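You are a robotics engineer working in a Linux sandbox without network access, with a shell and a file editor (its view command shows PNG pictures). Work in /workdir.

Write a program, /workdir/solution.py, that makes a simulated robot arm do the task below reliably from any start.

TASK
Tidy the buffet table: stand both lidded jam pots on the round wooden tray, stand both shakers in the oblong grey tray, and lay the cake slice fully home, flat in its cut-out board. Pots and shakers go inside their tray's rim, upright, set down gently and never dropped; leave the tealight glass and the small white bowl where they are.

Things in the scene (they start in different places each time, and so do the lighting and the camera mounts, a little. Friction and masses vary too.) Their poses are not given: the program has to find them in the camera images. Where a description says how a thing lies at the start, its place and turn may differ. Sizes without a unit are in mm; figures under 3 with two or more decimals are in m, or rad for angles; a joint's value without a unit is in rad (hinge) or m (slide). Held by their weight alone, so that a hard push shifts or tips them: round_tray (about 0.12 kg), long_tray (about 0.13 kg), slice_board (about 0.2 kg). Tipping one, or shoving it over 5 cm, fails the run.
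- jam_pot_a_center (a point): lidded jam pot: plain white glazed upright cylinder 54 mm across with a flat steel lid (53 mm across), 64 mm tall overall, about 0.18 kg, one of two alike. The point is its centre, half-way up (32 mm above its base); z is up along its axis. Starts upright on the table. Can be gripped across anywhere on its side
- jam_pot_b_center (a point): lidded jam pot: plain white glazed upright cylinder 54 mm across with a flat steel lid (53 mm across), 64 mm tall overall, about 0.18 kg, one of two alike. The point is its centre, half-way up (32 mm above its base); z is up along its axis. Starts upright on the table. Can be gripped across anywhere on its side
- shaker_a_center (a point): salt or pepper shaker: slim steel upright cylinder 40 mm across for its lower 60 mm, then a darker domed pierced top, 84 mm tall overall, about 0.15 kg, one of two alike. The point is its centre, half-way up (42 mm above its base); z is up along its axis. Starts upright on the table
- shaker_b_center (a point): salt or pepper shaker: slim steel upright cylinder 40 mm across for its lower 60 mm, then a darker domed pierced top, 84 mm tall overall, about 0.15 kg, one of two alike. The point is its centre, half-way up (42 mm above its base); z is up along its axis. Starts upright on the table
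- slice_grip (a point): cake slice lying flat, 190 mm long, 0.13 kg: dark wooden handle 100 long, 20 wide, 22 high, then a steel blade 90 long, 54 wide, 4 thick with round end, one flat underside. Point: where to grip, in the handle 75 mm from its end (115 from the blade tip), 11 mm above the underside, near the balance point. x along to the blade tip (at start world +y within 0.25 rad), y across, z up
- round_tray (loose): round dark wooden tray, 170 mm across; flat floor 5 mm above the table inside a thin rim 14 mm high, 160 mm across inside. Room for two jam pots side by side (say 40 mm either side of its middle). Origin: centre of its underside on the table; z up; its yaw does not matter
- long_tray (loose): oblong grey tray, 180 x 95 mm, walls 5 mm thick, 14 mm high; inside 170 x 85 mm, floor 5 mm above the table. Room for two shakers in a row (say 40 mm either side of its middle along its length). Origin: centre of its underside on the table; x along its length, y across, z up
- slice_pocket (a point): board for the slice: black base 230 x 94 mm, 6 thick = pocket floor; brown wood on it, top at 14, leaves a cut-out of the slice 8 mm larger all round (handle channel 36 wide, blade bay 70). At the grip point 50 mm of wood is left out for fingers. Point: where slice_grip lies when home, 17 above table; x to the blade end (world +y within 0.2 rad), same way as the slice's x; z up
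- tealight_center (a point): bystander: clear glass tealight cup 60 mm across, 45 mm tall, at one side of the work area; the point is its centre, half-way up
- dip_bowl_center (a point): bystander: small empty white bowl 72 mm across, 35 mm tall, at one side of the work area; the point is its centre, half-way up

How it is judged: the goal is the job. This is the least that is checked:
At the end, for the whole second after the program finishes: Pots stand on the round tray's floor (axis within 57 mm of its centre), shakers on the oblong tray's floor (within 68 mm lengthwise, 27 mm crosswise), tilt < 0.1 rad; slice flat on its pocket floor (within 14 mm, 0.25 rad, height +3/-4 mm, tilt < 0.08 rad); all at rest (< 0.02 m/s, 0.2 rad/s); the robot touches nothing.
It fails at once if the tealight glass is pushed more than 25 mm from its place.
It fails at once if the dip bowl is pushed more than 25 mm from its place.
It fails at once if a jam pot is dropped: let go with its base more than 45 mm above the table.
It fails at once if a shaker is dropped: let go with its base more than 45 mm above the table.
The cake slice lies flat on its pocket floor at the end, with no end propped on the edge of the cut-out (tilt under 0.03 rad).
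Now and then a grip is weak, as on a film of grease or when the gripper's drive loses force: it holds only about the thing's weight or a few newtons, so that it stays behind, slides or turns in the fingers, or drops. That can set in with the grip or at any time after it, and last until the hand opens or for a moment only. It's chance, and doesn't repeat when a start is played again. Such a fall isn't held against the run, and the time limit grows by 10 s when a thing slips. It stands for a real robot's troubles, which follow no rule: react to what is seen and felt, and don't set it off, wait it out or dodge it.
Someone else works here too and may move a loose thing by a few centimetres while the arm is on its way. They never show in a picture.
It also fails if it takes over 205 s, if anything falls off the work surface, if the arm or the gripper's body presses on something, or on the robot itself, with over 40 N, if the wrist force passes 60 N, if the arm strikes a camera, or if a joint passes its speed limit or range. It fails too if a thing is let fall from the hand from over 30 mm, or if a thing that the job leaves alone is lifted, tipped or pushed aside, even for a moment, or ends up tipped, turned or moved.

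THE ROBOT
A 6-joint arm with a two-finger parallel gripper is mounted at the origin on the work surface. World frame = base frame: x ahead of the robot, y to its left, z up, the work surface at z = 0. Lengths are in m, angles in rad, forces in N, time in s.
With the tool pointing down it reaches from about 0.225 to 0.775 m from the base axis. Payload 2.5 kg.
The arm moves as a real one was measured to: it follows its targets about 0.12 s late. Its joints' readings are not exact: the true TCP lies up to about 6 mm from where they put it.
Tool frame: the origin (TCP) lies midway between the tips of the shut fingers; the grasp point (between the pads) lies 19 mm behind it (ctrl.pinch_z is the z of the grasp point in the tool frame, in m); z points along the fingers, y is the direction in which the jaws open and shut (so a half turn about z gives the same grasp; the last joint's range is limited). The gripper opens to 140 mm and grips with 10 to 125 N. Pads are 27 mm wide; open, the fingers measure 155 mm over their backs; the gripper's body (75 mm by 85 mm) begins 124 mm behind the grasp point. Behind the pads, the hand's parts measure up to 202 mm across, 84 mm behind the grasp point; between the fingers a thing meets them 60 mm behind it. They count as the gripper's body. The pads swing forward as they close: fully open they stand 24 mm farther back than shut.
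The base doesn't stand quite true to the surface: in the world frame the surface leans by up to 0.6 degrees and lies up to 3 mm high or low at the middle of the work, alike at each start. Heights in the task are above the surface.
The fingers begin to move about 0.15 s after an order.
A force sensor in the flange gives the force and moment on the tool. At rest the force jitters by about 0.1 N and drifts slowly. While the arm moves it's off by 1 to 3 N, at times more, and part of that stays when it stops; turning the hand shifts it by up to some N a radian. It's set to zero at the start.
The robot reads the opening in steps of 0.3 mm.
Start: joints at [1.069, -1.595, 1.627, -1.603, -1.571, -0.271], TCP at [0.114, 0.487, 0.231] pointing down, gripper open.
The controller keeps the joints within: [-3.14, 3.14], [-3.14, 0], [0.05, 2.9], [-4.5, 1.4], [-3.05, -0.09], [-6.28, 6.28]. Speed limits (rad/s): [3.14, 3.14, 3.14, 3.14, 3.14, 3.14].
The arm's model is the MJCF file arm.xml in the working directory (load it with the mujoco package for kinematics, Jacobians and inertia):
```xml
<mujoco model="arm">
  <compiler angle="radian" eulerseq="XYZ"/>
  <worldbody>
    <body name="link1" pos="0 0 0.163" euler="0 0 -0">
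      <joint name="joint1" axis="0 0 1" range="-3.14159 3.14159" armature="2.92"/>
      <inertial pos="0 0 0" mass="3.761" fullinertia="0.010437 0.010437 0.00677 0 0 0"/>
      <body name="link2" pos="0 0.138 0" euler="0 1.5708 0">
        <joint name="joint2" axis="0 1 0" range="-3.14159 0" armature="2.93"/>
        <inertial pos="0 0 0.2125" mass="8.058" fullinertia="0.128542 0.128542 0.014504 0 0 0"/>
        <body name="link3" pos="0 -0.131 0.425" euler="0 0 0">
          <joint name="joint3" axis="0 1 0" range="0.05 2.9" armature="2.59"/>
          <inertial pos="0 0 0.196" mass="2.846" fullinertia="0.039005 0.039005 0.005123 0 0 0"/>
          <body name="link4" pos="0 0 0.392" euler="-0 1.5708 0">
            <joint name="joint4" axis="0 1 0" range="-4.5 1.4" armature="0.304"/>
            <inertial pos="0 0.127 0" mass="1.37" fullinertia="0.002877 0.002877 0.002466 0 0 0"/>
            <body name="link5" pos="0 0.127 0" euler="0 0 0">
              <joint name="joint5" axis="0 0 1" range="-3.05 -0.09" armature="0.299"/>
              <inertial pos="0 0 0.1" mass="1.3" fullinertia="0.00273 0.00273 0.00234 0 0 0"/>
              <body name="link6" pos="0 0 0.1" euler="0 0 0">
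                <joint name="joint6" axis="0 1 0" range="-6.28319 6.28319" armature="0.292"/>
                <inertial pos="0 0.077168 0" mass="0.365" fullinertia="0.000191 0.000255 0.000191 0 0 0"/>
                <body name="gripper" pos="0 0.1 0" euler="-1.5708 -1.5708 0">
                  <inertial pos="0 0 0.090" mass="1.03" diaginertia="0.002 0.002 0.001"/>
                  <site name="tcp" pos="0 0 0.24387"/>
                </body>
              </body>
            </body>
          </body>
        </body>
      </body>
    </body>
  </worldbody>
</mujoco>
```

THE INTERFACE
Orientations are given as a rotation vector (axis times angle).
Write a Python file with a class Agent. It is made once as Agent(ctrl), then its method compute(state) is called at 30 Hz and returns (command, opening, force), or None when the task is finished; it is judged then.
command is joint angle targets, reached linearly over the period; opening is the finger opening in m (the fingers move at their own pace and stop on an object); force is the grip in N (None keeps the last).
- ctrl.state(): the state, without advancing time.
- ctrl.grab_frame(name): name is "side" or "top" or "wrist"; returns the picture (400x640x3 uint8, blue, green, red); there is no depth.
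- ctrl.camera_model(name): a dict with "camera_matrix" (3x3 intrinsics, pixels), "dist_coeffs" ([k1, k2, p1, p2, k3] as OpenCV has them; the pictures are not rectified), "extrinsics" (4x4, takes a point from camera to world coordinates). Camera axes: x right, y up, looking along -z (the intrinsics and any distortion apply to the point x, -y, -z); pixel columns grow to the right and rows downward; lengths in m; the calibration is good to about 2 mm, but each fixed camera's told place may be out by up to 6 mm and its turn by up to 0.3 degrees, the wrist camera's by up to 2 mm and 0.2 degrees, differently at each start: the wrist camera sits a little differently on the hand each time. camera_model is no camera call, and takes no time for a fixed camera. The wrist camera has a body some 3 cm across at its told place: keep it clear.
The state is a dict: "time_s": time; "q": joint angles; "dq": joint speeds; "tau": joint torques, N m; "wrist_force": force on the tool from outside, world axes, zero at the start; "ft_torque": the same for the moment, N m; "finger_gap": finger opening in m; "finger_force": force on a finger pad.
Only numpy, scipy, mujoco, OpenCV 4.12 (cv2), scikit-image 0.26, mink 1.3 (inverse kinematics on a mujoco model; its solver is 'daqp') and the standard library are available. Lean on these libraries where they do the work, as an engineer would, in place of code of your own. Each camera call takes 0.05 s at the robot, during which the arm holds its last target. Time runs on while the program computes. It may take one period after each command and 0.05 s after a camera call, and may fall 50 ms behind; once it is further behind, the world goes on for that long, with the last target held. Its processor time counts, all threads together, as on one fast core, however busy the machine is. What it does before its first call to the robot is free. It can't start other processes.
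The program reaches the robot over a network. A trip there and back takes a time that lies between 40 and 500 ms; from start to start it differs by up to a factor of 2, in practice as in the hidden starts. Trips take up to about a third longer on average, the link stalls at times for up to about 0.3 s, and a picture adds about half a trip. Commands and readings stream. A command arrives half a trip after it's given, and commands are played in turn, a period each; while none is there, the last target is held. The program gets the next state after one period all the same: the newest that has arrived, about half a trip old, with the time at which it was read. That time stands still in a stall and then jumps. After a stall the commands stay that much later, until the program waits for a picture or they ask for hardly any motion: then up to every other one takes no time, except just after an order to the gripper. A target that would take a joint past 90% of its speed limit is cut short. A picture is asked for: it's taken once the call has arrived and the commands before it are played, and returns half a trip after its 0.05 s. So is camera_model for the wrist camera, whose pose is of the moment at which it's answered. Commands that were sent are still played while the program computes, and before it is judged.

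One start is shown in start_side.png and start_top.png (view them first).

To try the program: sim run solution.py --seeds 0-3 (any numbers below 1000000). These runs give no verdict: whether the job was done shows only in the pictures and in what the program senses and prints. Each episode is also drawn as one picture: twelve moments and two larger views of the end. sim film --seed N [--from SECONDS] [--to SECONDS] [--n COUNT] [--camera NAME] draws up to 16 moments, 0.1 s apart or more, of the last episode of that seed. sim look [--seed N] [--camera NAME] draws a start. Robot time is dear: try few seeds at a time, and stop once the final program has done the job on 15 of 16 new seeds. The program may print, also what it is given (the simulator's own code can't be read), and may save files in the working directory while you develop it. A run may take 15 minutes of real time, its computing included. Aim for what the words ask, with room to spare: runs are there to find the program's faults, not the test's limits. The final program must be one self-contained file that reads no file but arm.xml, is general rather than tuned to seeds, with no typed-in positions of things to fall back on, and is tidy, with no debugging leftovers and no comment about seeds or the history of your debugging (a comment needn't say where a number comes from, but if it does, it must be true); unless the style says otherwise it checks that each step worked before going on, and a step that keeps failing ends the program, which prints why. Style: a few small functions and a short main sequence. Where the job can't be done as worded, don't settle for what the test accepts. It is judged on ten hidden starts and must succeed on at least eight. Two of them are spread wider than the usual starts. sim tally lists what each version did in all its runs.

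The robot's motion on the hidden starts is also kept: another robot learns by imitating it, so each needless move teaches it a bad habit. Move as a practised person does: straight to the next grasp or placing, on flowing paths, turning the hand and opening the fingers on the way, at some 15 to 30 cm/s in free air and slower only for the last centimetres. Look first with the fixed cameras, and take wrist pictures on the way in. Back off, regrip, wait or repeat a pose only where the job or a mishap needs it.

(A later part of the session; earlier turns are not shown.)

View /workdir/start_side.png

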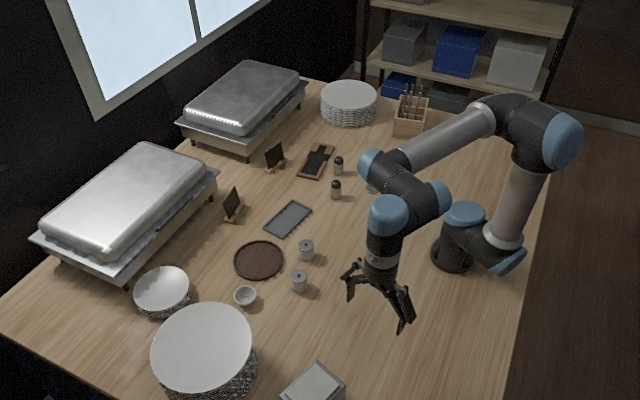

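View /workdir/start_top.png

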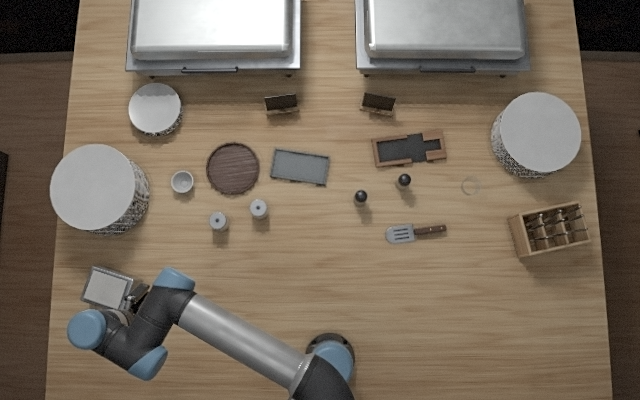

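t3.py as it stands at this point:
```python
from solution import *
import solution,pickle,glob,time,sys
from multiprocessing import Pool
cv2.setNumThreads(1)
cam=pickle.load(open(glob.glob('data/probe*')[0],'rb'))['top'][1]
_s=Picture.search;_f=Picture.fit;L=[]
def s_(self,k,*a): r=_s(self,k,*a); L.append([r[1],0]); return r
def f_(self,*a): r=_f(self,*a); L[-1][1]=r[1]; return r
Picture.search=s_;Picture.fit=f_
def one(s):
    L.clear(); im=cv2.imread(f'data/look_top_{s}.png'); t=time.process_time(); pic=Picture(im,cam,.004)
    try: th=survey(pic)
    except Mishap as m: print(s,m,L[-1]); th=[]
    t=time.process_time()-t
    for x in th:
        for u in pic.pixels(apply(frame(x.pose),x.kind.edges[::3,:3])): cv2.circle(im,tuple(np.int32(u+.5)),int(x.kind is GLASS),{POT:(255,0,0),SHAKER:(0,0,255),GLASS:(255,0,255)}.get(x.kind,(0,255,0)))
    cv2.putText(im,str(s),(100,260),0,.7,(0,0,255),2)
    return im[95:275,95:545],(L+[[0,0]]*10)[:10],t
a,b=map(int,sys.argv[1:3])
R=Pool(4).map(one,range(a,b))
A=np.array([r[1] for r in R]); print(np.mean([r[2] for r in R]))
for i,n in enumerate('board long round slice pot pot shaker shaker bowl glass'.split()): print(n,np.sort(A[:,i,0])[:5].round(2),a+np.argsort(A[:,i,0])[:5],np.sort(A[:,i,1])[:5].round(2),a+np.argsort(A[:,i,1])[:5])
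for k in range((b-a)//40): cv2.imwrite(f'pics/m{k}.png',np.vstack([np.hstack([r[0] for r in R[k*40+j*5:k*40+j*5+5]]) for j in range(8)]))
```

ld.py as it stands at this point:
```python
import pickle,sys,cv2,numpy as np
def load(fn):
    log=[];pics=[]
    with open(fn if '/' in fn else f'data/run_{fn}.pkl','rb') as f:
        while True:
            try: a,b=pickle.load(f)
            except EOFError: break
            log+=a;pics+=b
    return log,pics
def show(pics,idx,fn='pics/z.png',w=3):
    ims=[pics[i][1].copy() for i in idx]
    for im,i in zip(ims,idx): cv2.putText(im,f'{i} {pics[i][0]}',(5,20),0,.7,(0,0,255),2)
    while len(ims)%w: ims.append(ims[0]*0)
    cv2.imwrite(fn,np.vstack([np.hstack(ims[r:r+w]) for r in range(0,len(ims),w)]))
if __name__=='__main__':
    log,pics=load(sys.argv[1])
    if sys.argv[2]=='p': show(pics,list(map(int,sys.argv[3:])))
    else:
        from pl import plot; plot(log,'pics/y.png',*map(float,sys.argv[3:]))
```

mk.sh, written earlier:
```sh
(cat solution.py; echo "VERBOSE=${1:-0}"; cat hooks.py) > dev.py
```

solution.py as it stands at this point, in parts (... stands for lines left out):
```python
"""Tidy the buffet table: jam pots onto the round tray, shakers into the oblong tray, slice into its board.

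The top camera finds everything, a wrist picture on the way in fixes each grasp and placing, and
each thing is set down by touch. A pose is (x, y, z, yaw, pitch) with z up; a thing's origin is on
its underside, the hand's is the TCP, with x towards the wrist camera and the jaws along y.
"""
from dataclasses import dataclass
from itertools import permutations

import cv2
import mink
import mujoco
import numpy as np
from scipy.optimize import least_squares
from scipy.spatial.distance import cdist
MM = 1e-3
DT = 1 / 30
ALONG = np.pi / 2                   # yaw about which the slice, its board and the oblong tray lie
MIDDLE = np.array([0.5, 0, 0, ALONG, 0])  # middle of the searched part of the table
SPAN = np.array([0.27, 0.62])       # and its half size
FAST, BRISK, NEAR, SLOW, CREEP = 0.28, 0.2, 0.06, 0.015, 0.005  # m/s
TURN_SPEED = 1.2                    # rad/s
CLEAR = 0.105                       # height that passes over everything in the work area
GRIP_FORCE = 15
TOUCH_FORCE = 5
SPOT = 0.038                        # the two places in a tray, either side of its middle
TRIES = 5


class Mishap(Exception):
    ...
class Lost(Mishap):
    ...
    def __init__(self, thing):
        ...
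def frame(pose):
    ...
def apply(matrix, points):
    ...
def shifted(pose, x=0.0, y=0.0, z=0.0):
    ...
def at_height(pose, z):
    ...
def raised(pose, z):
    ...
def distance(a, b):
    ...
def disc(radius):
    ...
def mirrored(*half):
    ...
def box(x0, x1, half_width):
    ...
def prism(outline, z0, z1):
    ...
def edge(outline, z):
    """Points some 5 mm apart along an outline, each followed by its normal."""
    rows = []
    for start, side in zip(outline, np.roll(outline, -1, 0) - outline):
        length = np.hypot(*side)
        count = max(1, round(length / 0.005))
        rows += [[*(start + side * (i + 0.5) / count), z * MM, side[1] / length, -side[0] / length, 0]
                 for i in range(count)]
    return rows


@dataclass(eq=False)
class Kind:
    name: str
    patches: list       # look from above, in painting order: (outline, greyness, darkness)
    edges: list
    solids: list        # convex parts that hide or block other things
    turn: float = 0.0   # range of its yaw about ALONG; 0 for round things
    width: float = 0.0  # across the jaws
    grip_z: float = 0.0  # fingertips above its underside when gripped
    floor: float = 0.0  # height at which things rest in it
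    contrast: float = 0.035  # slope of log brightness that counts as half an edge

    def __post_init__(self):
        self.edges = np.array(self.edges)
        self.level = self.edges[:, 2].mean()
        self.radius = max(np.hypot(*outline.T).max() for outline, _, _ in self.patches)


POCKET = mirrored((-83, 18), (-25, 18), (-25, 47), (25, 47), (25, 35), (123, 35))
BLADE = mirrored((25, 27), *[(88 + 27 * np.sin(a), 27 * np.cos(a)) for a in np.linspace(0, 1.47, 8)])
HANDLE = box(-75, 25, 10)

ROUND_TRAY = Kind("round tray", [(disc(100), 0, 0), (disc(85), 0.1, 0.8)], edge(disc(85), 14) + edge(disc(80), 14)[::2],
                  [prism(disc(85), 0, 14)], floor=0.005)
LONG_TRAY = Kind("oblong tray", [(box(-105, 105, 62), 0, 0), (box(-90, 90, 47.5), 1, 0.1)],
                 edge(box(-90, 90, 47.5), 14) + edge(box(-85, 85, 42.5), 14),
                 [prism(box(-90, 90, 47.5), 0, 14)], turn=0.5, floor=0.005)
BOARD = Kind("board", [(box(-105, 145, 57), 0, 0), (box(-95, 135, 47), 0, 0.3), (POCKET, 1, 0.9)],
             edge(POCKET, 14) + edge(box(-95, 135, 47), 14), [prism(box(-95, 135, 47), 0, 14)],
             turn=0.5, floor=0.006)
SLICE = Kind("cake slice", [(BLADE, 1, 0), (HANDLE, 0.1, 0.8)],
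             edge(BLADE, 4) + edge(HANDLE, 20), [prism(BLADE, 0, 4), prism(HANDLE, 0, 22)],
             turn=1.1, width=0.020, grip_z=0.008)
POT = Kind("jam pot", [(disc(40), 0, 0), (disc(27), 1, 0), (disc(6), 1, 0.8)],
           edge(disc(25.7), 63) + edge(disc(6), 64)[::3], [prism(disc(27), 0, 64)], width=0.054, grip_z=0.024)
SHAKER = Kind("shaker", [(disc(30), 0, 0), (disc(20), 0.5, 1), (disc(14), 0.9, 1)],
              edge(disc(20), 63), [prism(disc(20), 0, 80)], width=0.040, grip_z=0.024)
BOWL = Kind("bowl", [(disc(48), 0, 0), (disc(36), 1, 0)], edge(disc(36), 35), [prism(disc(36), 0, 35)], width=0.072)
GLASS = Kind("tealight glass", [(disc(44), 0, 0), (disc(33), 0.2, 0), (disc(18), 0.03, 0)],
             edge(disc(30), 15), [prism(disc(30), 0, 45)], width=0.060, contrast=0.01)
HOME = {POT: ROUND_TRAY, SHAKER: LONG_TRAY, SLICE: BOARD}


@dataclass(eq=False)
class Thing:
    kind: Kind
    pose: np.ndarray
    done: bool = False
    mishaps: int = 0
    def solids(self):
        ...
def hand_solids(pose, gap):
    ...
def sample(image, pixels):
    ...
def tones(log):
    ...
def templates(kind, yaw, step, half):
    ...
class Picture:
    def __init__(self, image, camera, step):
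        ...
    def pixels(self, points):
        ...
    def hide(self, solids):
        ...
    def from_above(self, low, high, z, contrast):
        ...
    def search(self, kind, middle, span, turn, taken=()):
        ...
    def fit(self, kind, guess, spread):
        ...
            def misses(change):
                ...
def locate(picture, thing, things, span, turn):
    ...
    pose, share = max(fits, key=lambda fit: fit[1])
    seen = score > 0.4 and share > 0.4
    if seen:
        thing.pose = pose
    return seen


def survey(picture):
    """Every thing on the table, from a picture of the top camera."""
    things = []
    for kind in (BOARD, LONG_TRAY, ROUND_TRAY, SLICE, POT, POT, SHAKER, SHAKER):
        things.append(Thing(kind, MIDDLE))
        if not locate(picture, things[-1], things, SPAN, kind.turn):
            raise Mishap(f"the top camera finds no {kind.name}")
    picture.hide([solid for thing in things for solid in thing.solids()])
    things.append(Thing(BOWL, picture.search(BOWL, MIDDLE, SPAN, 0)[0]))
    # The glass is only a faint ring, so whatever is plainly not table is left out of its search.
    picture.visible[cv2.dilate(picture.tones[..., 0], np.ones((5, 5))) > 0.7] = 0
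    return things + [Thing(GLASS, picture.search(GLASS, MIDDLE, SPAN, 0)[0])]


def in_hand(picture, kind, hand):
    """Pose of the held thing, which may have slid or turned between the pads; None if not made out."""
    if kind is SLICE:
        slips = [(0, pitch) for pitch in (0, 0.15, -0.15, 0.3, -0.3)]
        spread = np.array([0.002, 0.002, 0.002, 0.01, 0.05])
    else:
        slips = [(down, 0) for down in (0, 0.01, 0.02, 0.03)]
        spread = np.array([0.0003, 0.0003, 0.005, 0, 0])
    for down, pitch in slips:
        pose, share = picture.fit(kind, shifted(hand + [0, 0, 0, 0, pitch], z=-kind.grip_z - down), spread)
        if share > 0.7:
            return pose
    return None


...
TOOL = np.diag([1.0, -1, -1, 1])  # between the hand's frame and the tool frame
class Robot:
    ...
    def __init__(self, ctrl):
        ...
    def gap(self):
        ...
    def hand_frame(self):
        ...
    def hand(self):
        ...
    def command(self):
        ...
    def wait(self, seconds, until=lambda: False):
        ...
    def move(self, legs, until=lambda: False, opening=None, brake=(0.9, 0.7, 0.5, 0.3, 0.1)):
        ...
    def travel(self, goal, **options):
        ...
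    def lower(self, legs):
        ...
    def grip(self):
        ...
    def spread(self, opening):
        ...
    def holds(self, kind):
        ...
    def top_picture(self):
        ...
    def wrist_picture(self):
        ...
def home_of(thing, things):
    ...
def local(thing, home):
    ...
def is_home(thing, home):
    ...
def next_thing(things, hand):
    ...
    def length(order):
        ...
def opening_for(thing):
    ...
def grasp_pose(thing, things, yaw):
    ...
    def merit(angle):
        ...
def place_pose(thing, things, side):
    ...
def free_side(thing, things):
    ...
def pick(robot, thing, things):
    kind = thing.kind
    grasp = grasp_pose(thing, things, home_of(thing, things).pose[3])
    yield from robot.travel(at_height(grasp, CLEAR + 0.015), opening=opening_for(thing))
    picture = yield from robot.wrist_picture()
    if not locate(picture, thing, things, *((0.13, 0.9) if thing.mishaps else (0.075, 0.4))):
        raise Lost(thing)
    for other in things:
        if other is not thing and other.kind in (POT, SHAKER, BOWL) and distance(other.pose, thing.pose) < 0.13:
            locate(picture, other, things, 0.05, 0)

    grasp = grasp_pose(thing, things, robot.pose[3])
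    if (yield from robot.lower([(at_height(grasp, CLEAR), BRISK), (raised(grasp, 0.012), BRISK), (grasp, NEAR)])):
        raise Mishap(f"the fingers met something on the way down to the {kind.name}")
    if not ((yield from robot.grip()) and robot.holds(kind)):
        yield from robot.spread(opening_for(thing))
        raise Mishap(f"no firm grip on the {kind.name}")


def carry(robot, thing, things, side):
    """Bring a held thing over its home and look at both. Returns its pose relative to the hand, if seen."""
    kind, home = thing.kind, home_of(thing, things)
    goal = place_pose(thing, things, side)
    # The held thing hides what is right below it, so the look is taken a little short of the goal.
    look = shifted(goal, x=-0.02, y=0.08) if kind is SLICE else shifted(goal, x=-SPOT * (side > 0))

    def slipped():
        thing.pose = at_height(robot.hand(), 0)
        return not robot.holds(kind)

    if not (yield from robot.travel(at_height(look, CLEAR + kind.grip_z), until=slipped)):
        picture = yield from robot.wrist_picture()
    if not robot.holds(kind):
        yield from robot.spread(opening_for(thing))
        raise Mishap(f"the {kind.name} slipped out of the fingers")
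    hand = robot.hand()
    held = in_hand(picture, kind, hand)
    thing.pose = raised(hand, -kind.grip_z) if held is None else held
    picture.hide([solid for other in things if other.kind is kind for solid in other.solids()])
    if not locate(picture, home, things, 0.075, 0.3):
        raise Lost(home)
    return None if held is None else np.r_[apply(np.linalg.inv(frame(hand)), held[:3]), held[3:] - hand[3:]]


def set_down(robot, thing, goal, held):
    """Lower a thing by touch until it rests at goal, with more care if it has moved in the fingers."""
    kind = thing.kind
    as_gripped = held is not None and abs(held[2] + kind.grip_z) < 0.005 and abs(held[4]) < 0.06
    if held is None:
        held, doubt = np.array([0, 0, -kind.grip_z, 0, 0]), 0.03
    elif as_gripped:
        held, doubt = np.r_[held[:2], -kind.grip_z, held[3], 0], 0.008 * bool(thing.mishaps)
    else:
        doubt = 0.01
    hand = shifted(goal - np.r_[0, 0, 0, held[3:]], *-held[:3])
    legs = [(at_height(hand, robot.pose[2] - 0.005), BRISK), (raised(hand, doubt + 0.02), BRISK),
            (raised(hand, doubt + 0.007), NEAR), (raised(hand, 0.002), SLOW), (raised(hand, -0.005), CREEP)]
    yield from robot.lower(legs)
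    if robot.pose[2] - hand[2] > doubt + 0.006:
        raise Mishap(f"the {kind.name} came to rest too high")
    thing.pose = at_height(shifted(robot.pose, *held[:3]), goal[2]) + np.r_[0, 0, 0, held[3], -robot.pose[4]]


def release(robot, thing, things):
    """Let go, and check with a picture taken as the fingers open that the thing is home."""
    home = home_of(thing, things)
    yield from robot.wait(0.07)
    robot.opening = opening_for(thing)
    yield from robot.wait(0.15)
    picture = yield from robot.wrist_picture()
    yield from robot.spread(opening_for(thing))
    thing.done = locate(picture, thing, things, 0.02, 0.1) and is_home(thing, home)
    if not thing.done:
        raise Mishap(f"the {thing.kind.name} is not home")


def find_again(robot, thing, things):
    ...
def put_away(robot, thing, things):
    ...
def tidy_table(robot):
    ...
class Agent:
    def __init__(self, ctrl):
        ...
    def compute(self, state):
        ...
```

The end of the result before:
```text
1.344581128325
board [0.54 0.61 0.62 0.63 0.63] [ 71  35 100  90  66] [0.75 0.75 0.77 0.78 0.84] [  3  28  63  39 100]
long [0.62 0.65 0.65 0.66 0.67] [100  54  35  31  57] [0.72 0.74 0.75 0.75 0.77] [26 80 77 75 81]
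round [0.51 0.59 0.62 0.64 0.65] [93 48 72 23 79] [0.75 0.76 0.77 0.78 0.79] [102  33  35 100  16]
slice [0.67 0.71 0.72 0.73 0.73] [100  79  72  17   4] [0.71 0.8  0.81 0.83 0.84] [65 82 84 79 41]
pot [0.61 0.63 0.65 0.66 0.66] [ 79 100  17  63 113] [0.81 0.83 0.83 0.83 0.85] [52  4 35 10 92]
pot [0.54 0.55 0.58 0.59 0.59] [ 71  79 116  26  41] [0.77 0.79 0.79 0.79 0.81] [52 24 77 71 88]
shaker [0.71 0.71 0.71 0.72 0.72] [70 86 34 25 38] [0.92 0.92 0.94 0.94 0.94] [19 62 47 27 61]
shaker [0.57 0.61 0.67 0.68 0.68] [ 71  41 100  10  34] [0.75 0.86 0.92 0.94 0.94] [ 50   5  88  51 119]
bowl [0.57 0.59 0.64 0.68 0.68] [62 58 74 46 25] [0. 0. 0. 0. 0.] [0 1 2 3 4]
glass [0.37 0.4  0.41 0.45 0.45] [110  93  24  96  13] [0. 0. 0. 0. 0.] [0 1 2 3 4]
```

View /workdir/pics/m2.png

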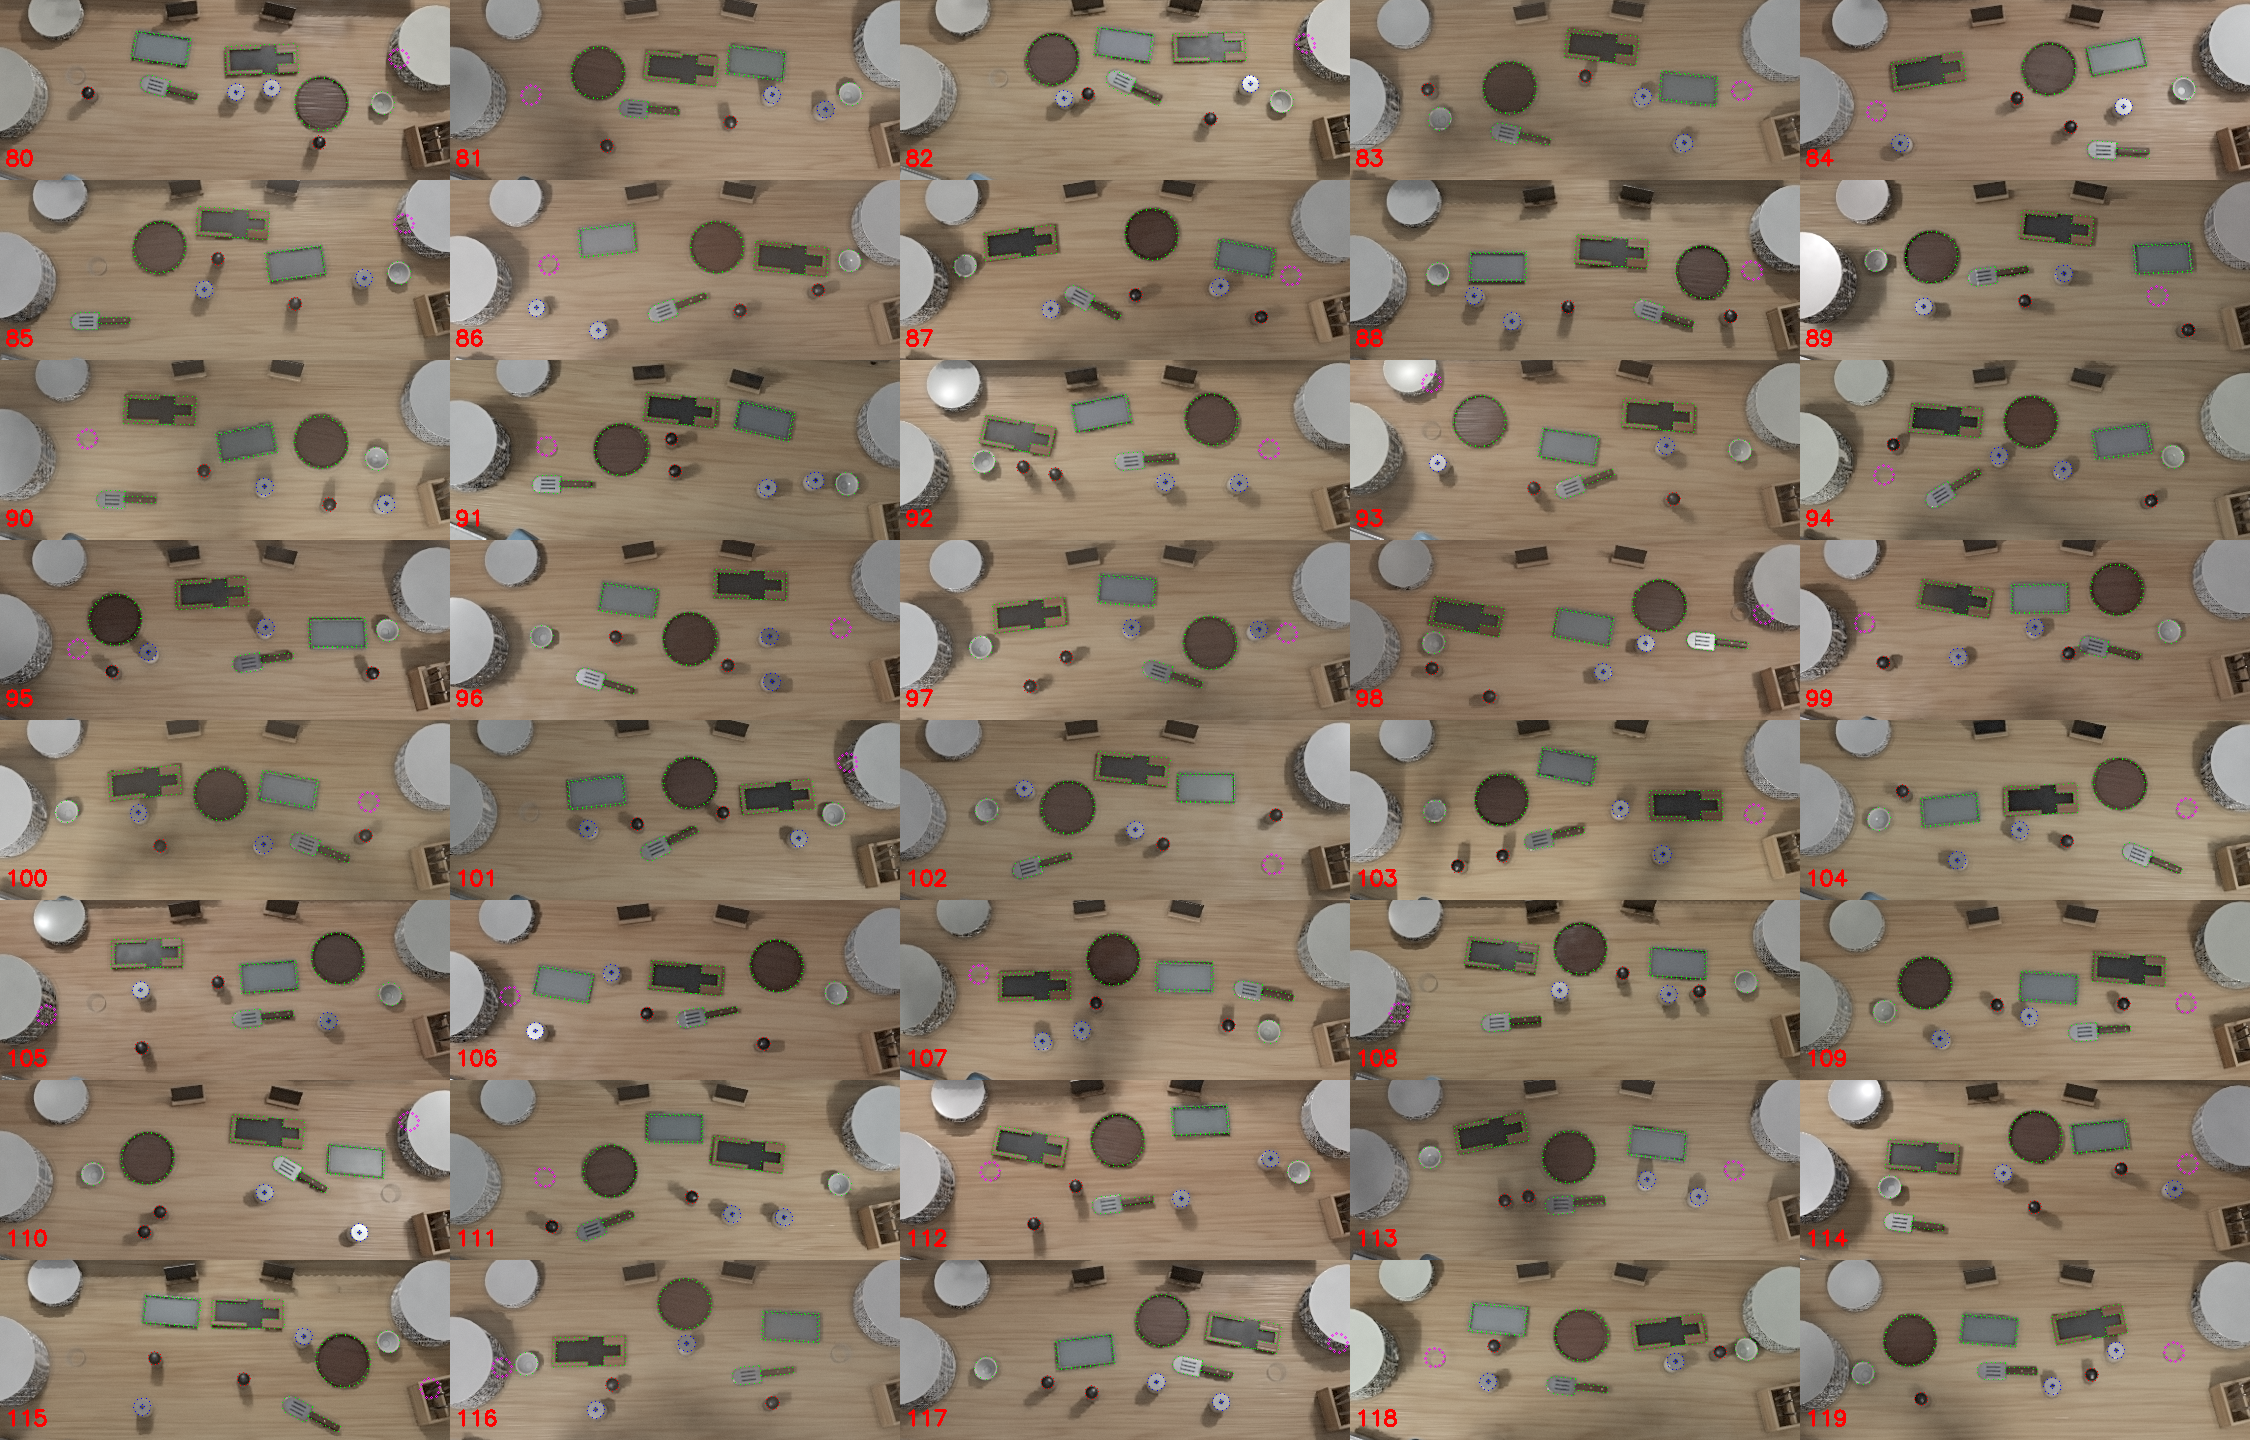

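```bash
cd /workdir; python - <<'E'
s=open('solution.py').read()
s=s.replace('''    picture.visible[cv2.dilate(picture.tones[..., 0], np.ones((5, 5))) > 0.7] = 0
''','''    relief = cv2.morphologyEx(picture.log[..., 1], cv2.MORPH_GRADIENT, np.ones((3, 3)))
    picture.visible[cv2.dilate(np.maximum(picture.tones[..., 0], 2 * relief), np.ones((5, 5))) > 0.7] = 0
''')
s=s.replace('''        spread = np.array([0.0003, 0.0003, 0.005, 0, 0])
''','''        spread = np.array([0.0005, 0.001, 0.005, 0, 0])
    if kind is SHAKER:  # its dome hides the far half of the edge
        kind = replace(kind, edges=edge(disc(20), 60)[-9:] + edge(disc(20), 60)[:9])
''').replace("import dataclass","import dataclass, replace")
open('solution.py','w').write(s)
E
OMP_NUM_THREADS=1 python t3.py 0 120 | tail -1; cat > t5.py <<'E'
from solution import *
from ld import *
import glob
np.set_printoptions(precision=2,suppress=True,linewidth=150)
_f=Picture.fit;L=[]
def f_(self,*a): r=_f(self,*a); L.append(round(r[1],2)); return r
Picture.fit=f_
for fn in sorted(glob.glob('data/run_*')):
    log,pics=load(fn)
    for i,(tag,im,cam,hand,st) in enumerate(pics):
        if tag!='carry': continue
        k=[k for k in HOME if abs(k.width-st['finger_gap'])<.005]
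        if not k: continue
        k=k[0]; pic=Picture(im,cam,.003); pic.hide(hand_solids(hand,st['finger_gap'])); L.clear()
        h=in_hand(pic,k,hand); 
        print(fn[-8:-4],i,k.name,None if h is None else np.r_[apply(np.linalg.inv(frame(hand)),h[:3])*1000+[0,0,k.grip_z*1000],h[3:]-hand[3:]],[float(x) for x in L])
E
python t5.py
```

View /workdir/pics/m2.png

```text
glass [0.29 0.3  0.35 0.37 0.38] [28 98 15 39 93] [0. 0. 0. 0. 0.] [0 1 2 3 4]
6544 2 jam pot [ 0.57 -0.31 -0.34  0.    0.  ] [1.0]
6544 5 jam pot [-0.08 -0.27 -1.35  0.    0.  ] [0.97]
6544 8 shaker [ 0.01 -0.18 -1.57  0.    0.  ] [1.0]
6544 11 shaker [-0.56 -0.25  0.02  0.    0.  ] [1.0]
6544 14 cake slice [ 0.   -0.73 -0.29  0.   -0.02] [0.96]
6545 3 shaker [-0.47  1.04  2.62  0.    0.  ] [1.0]
6545 6 shaker [-0.54  0.9   4.06  0.    0.  ] [1.0]
6545 9 jam pot [ 0.86  1.29 -0.15  0.    0.  ] [0.97]
6545 12 jam pot [-0.31  1.48 -0.74  0.    0.  ] [1.0]
6545 15 cake slice [-0.62  1.02  0.6  -0.   -0.03] [0.96]
```

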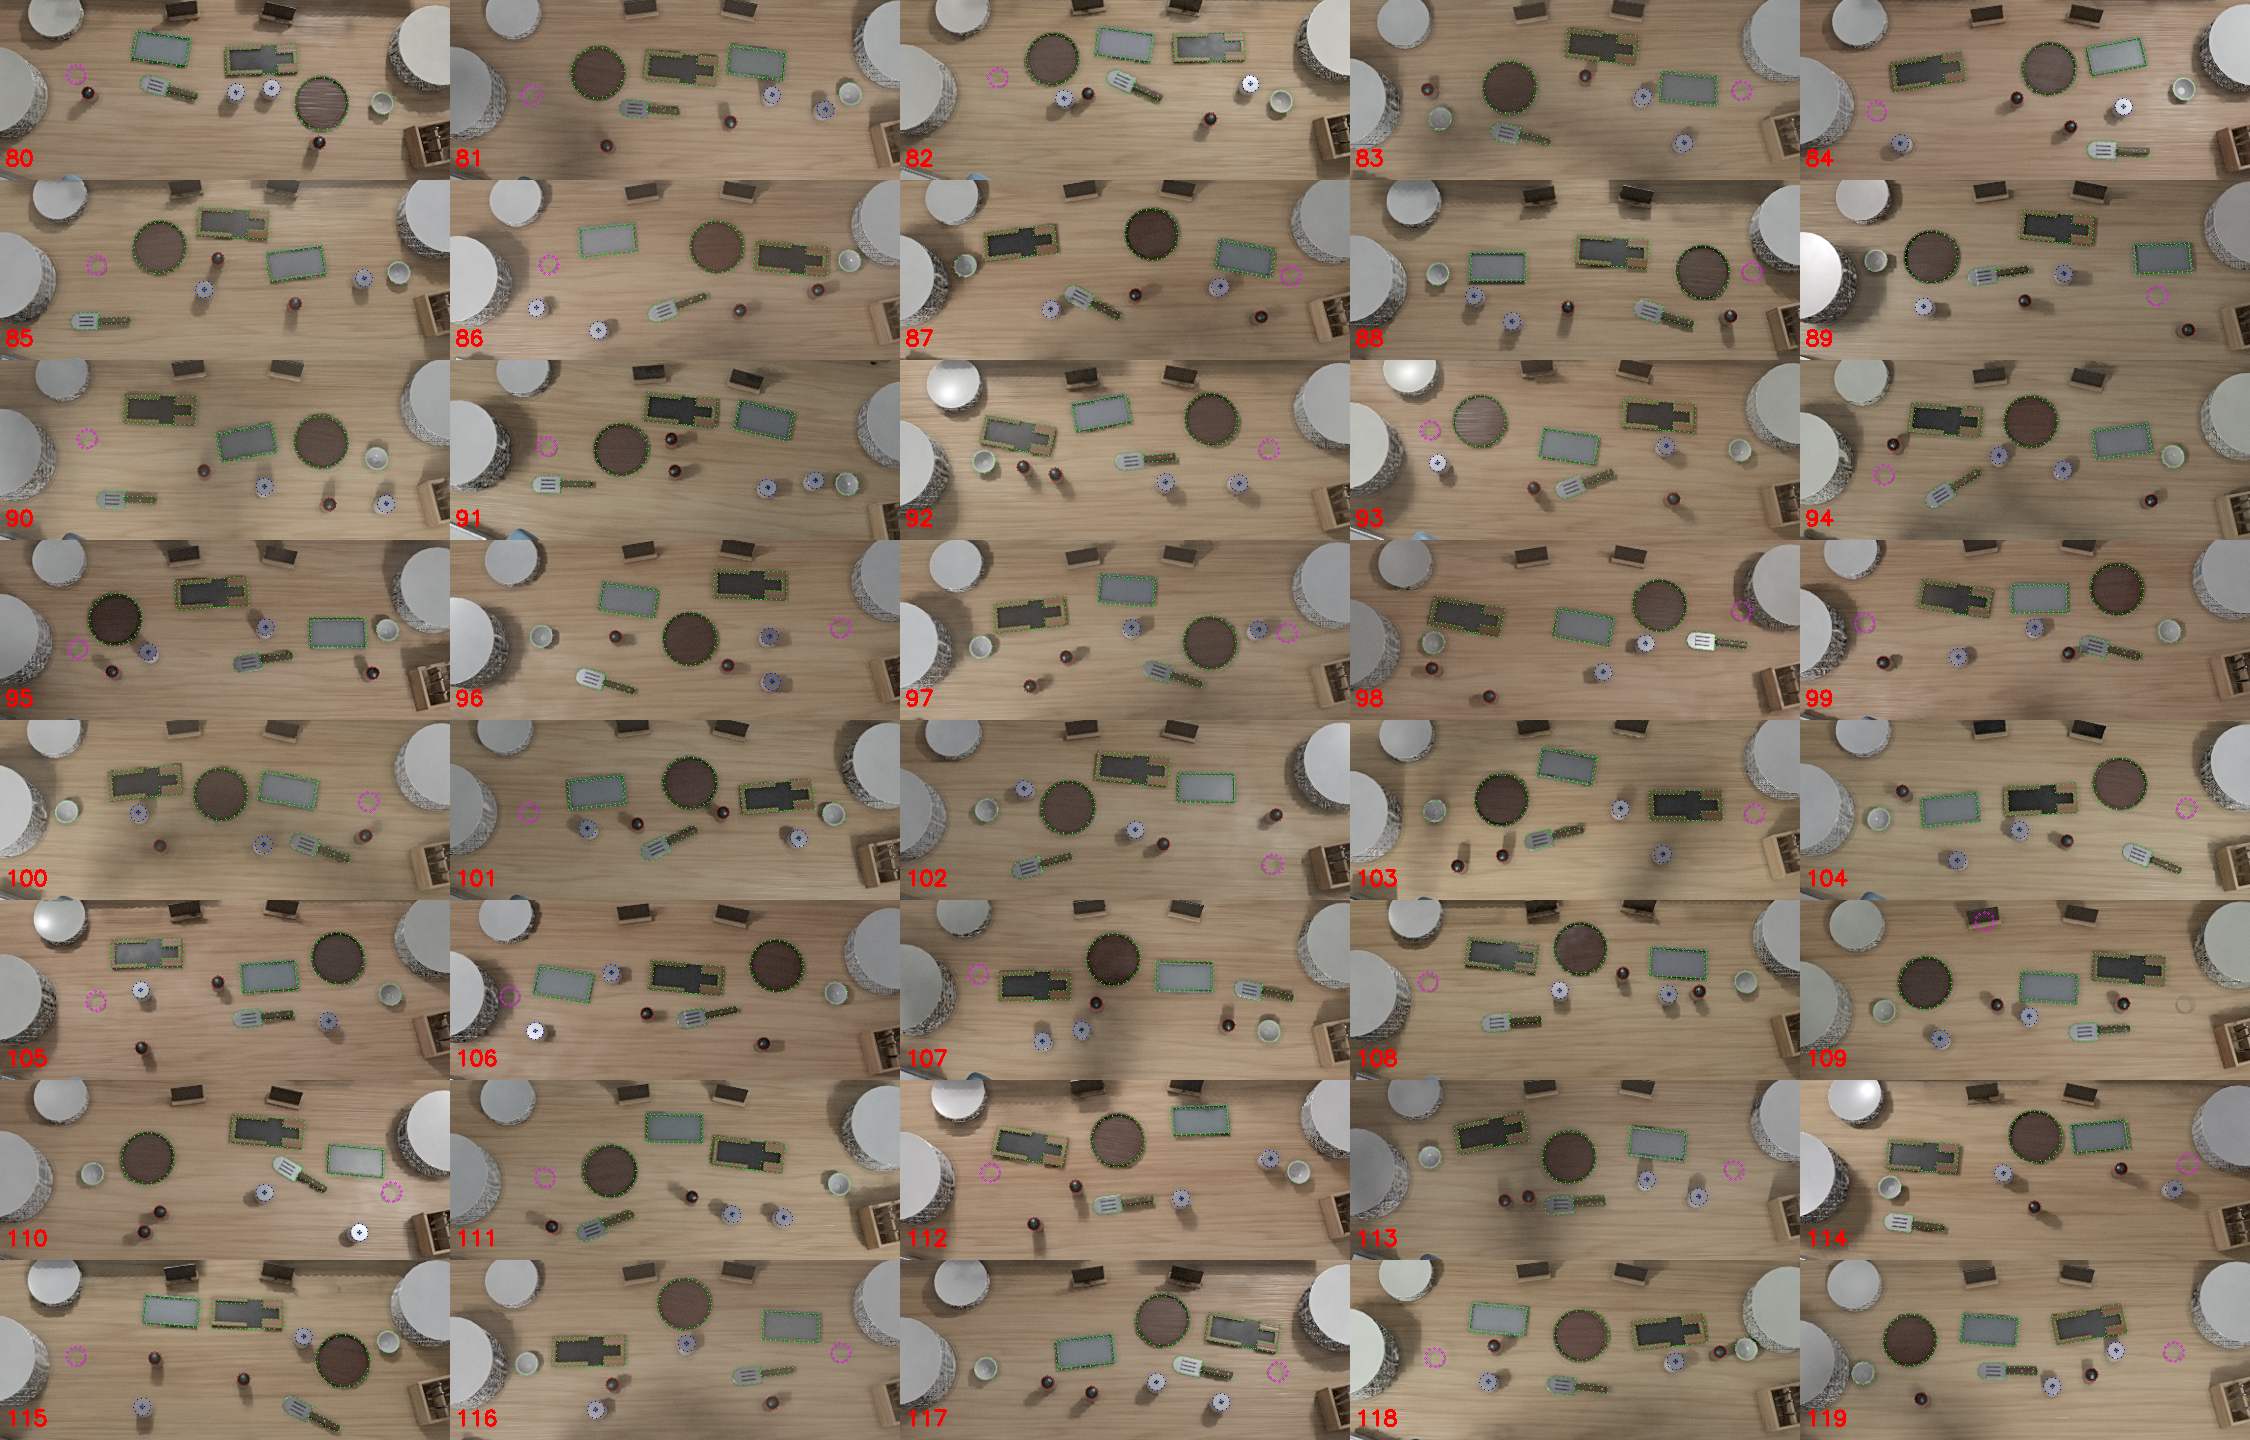

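```bash
cd /workdir; python - <<'E'
s=open('solution.py').read()
s=s.replace("GRIP_FORCE = 15","GRIP_FORCE = 12")
s=s.replace("abs(held[2] + kind.grip_z) < 0.005","held[2] + kind.grip_z > -0.004")
s=s.replace('''(raised(hand, doubt + 0.02), BRISK),
            (raised(hand, doubt + 0.007), NEAR), (raised(hand, 0.002), SLOW)''','''(raised(hand, doubt + 0.02), BRISK),
            (raised(hand, doubt + 0.008), NEAR), (raised(hand, 0.0035), SLOW)''')
s=s.replace('''    yield from robot.wait(0.07)
    robot.opening = opening_for(thing)
    yield from robot.wait(0.15)
''','''    robot.opening = opening_for(thing)
    yield from robot.wait(0.27)
''')
s=s.replace('''    done: bool = False
''','''    rough: bool = True  # seen only by the top camera so far
    done: bool = False
''')
s=s.replace('''def survey(picture):''','''def refine(picture, thing, things, span, turn):
    """Locate a thing in a wrist picture. A small correction is the top camera's error, shared by the others."""
    before = thing.pose
    if not locate(picture, thing, things, span, turn):
        raise Lost(thing)
    if thing.rough and distance(before, thing.pose) < 0.025:
        for other in things:
            if other.rough and other is not thing:
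                other.pose = other.pose + (thing.pose - before) * [1, 1, 0, 0, 0]
    thing.rough = False


def survey(picture):''')
s=s.replace('''    if not locate(picture, thing, things, *((0.13, 0.9) if thing.mishaps else (0.075, 0.4))):
        raise Lost(thing)
''','''    refine(picture, thing, things, *((0.13, 0.9) if thing.mishaps else (0.075, 0.4)))
''').replace('''    if not locate(picture, home, things, 0.075, 0.3):
        raise Lost(home)
''','''    refine(picture, home, things, 0.075, 0.3)
''')
s=s.replace('''            locate(picture, other, things, 0.05, 0)
''','''            other.rough &= not locate(picture, other, things, 0.05, 0)
''')
open('solution.py','w').write(s)
E
sh mk.sh 0; sim run dev.py --seeds 3-10
```

```text
seed 3: ran (53.68 s, 1.02 s of it while the program computed)
  peaks (forces smoothed over 0.04 s; joint_speed as a share of its limit): {'wrist_N': 13.3, 'joint_speed': 0.5}; upsets: ['jam_pot_a was moved 25 mm at 2.6 s']
  printed:
    data/run_21511692.pkl
      3.6 #1 pick jam pot True s0.84 f1.00 [0.4085 0.0936 1.5708 0.    ] d [-13.2  23.4] 0.0
     10.8   down shaker held [ 0.22  0.33 -1.89  0.    0.  ] dz -0.4
     19.6   down shaker held [-0.39 -0.01  3.15  0.    0.  ] dz -0.1
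     20.3 #6 release shaker True s0.49 f0.81 [ 0.5434 -0.3215  1.6605  0.    ] d [-0.  -0.4] 0.0
     22.1 #7 pick shaker True s0.49 f0.97 [ 0.5506 -0.3935  1.6562  0.    ] d [0.5 0.8] 0.0
     28.5   down jam pot held [ 0.35 -0.18  0.83  0.    0.  ] dz 1.9
    34.4 s: the jam pot slipped out of the fingers
     41.4   down jam pot held [-0.54 -0.23 -0.43  0.    0.  ] dz 1.4
     50.7   down cake slice held [-0.53 -0.39  2.42  0.   -0.03] dz 0.5
seed 4: ran (48.43 s, 1.04 s of it while the program computed)
  peaks (forces smoothed over 0.04 s; joint_speed as a share of its limit): {'wrist_N': 16.44, 'joint_speed': 0.5}
  printed:
    data/run_21511693.pkl
      3.4 #1 pick jam pot False s0.39 f0.60 [0.4419 0.1781 1.5708 0.    ] d [0. 0.] 0.0
     11.2   down shaker held [ 0.38  0.13 -1.    0.    0.  ] dz 0.0
     19.4   down shaker held [-0.38 -0.09  0.68  0.    0.  ] dz 1.3
     28.6   down jam pot held [-1.47 -0.05 -3.32  0.    0.  ] dz 2.7
     36.6   down jam pot held [ 0.14 -0.01 -3.02  0.    0.  ] dz 1.4
     45.4   down cake slice held [ 1.79 -0.61 -1.21 -0.   -0.02] dz 1.1
seed 5: ran (48.87 s, 1.22 s of it while the program computed)
  peaks (forces smoothed over 0.04 s; joint_speed as a share of its limit): {'wrist_N': 13.17, 'joint_speed': 0.5}
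  printed:
    data/run_21511678.pkl
      9.9   down jam pot held [ 0.36 -0.36  0.98  0.    0.  ] dz -0.6
     18.0   down shaker held [-0.12 -0.33 -1.59  0.    0.  ] dz 1.1
     27.6   down jam pot held [-1.17 -0.45 -4.76  0.    0.  ] dz 6.5
     36.5   down shaker held [-0.25 -0.17 -0.29  0.    0.  ] dz 0.3
     37.1 #12 release shaker True s0.50 f0.89 [ 0.6745 -0.0687  1.3793  0.    ] d [0.2 0.8] 0.0
     45.9   down cake slice held [ 1.12 -0.76 -2.59  0.   -0.02] dz 1.4
seed 6: ran (52.63 s, 1.07 s of it while the program computed)
  peaks (forces smoothed over 0.04 s; joint_speed as a share of its limit): {'wrist_N': 22.77, 'joint_speed': 0.5}
  printed:
    data/run_21511692.pkl
     10.5   down jam pot held [ 0.96 -0.77  3.39  0.    0.  ] dz -1.7
    16.5 s: the shaker slipped out of the fingers
     24.4   down shaker held [-0.44 -0.44  2.29  0.    0.  ] dz 0.3
     32.3   down shaker held [ 0.02 -0.26 -2.94  0.    0.  ] dz 3.2
     40.3   down jam pot held [-0.48 -0.54 -0.53  0.    0.  ] dz 1.5
     49.5   down cake slice held [-0.86 -0.9   0.93  0.   -0.03] dz 1.0
seed 7: ran (51.13 s, 0.99 s of it while the program computed)
  peaks (forces smoothed over 0.04 s; joint_speed as a share of its limit): {'wrist_N': 15.23, 'joint_speed': 0.5}
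  printed:
    data/run_21522499.pkl
      9.2   down shaker held [0.57 0.57 0.21 0.   0.  ] dz 1.6
     17.9   down jam pot held [ 0.9   0.39 -0.54  0.    0.  ] dz 1.7
     27.6   down jam pot held [-0.04  0.21 -0.86  0.    0.  ] dz 2.4
     37.1   down shaker held [ 0.78  0.58 -2.15  0.    0.  ] dz 2.9
     48.0   down cake slice held [ 0.73  0.24  0.58 -0.   -0.05] dz -0.9
seed 8: ran (48.08 s, 0.92 s of it while the program computed)
  peaks (forces smoothed over 0.04 s; joint_speed as a share of its limit): {'wrist_N': 18.59, 'joint_speed': 0.47}; upsets: ['jam_pot_a was moved 16 mm at 2.3 s']
  printed:
    data/run_21522551.pkl
      9.8   down jam pot held [ 0.65  0.45 -0.96  0.    0.  ] dz -0.3
     19.1   down shaker held [-0.63  0.37  6.07  0.    0.  ] dz -0.2
     27.9   down shaker held [-0.36  0.31  2.76  0.    0.  ] dz 1.9
     28.7 #9 release shaker True s0.48 f0.81 [ 0.5965 -0.2577  1.6182  0.    ] d [-0.4 -0.7] 0.0
     30.4 #10 pick shaker True s0.48 f0.78 [ 0.5994 -0.335   1.6107  0.    ] d [0.5 0.5] 0.0
     36.4   down jam pot held [ 0.68  0.53 -0.81  0.    0.  ] dz 1.0
     45.1   down cake slice held [ 0.76  0.21 -0.05 -0.01 -0.02] dz 2.1
seed 9: ran (50.32 s, 1.07 s of it while the program computed)
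  peaks (forces smoothed over 0.04 s; joint_speed as a share of its limit): {'wrist_N': 21.07, 'joint_speed': 0.5}; upsets: ['jam_pot_a was moved 22 mm at 11.8 s']
  printed:
    data/run_21526648.pkl
      9.4   down shaker held [-0.17 -0.42 -1.34  0.    0.  ] dz 0.9
     12.6 #4 pick jam pot True s0.77 f0.98 [ 0.5165 -0.33    1.5708  0.    ] d [-25.6 -14.9] 0.0
     19.3   down jam pot held [ 0.29 -1.05 -1.61  0.    0.  ] dz 5.5
     28.3   down shaker held [-0.13 -0.37 -1.11  0.    0.  ] dz 0.1
     37.6   down jam pot held [-0.76 -0.57 -0.83  0.    0.  ] dz 2.6
     47.3   down cake slice held [ 0.23 -1.16 -0.18  0.   -0.02] dz 1.5
seed 10: ran (52.91 s, 1.14 s of it while the program computed)
  peaks (forces smoothed over 0.04 s; joint_speed as a share of its limit): {'wrist_N': 16.94, 'joint_speed': 0.5}
  printed:
    data/run_21526655.pkl
     10.2   down jam pot held [ 0.32  1.64 -2.55  0.    0.  ] dz 0.4
     19.0   down shaker held [-0.23  0.76  3.34  0.    0.  ] dz 3.3
     26.9   down shaker held [0.29 1.02 0.57 0.   0.  ] dz 1.3
    32.5 s: the jam pot slipped out of the fingers
     40.2   down jam pot held [-0.94  1.27 -0.05  0.    0.  ] dz 0.1
     49.8   down cake slice held [-0.34  1.07 -2.47  0.   -0.02] dz 2.5
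seed 3 drawn, picture: /workdir/pics/film_13_3.png
seed 4 drawn, picture: /workdir/pics/film_13_4.png
seed 5 drawn, picture: /workdir/pics/film_13_5.png
seed 6 drawn, picture: /workdir/pics/film_13_6.png
seed 7 drawn, picture: /workdir/pics/film_13_7.png
seed 8 drawn, picture: /workdir/pics/film_13_8.png
seed 9 drawn, picture: /workdir/pics/film_13_9.png
seed 10 drawn, picture: /workdir/pics/film_13_10.png
8 run
```

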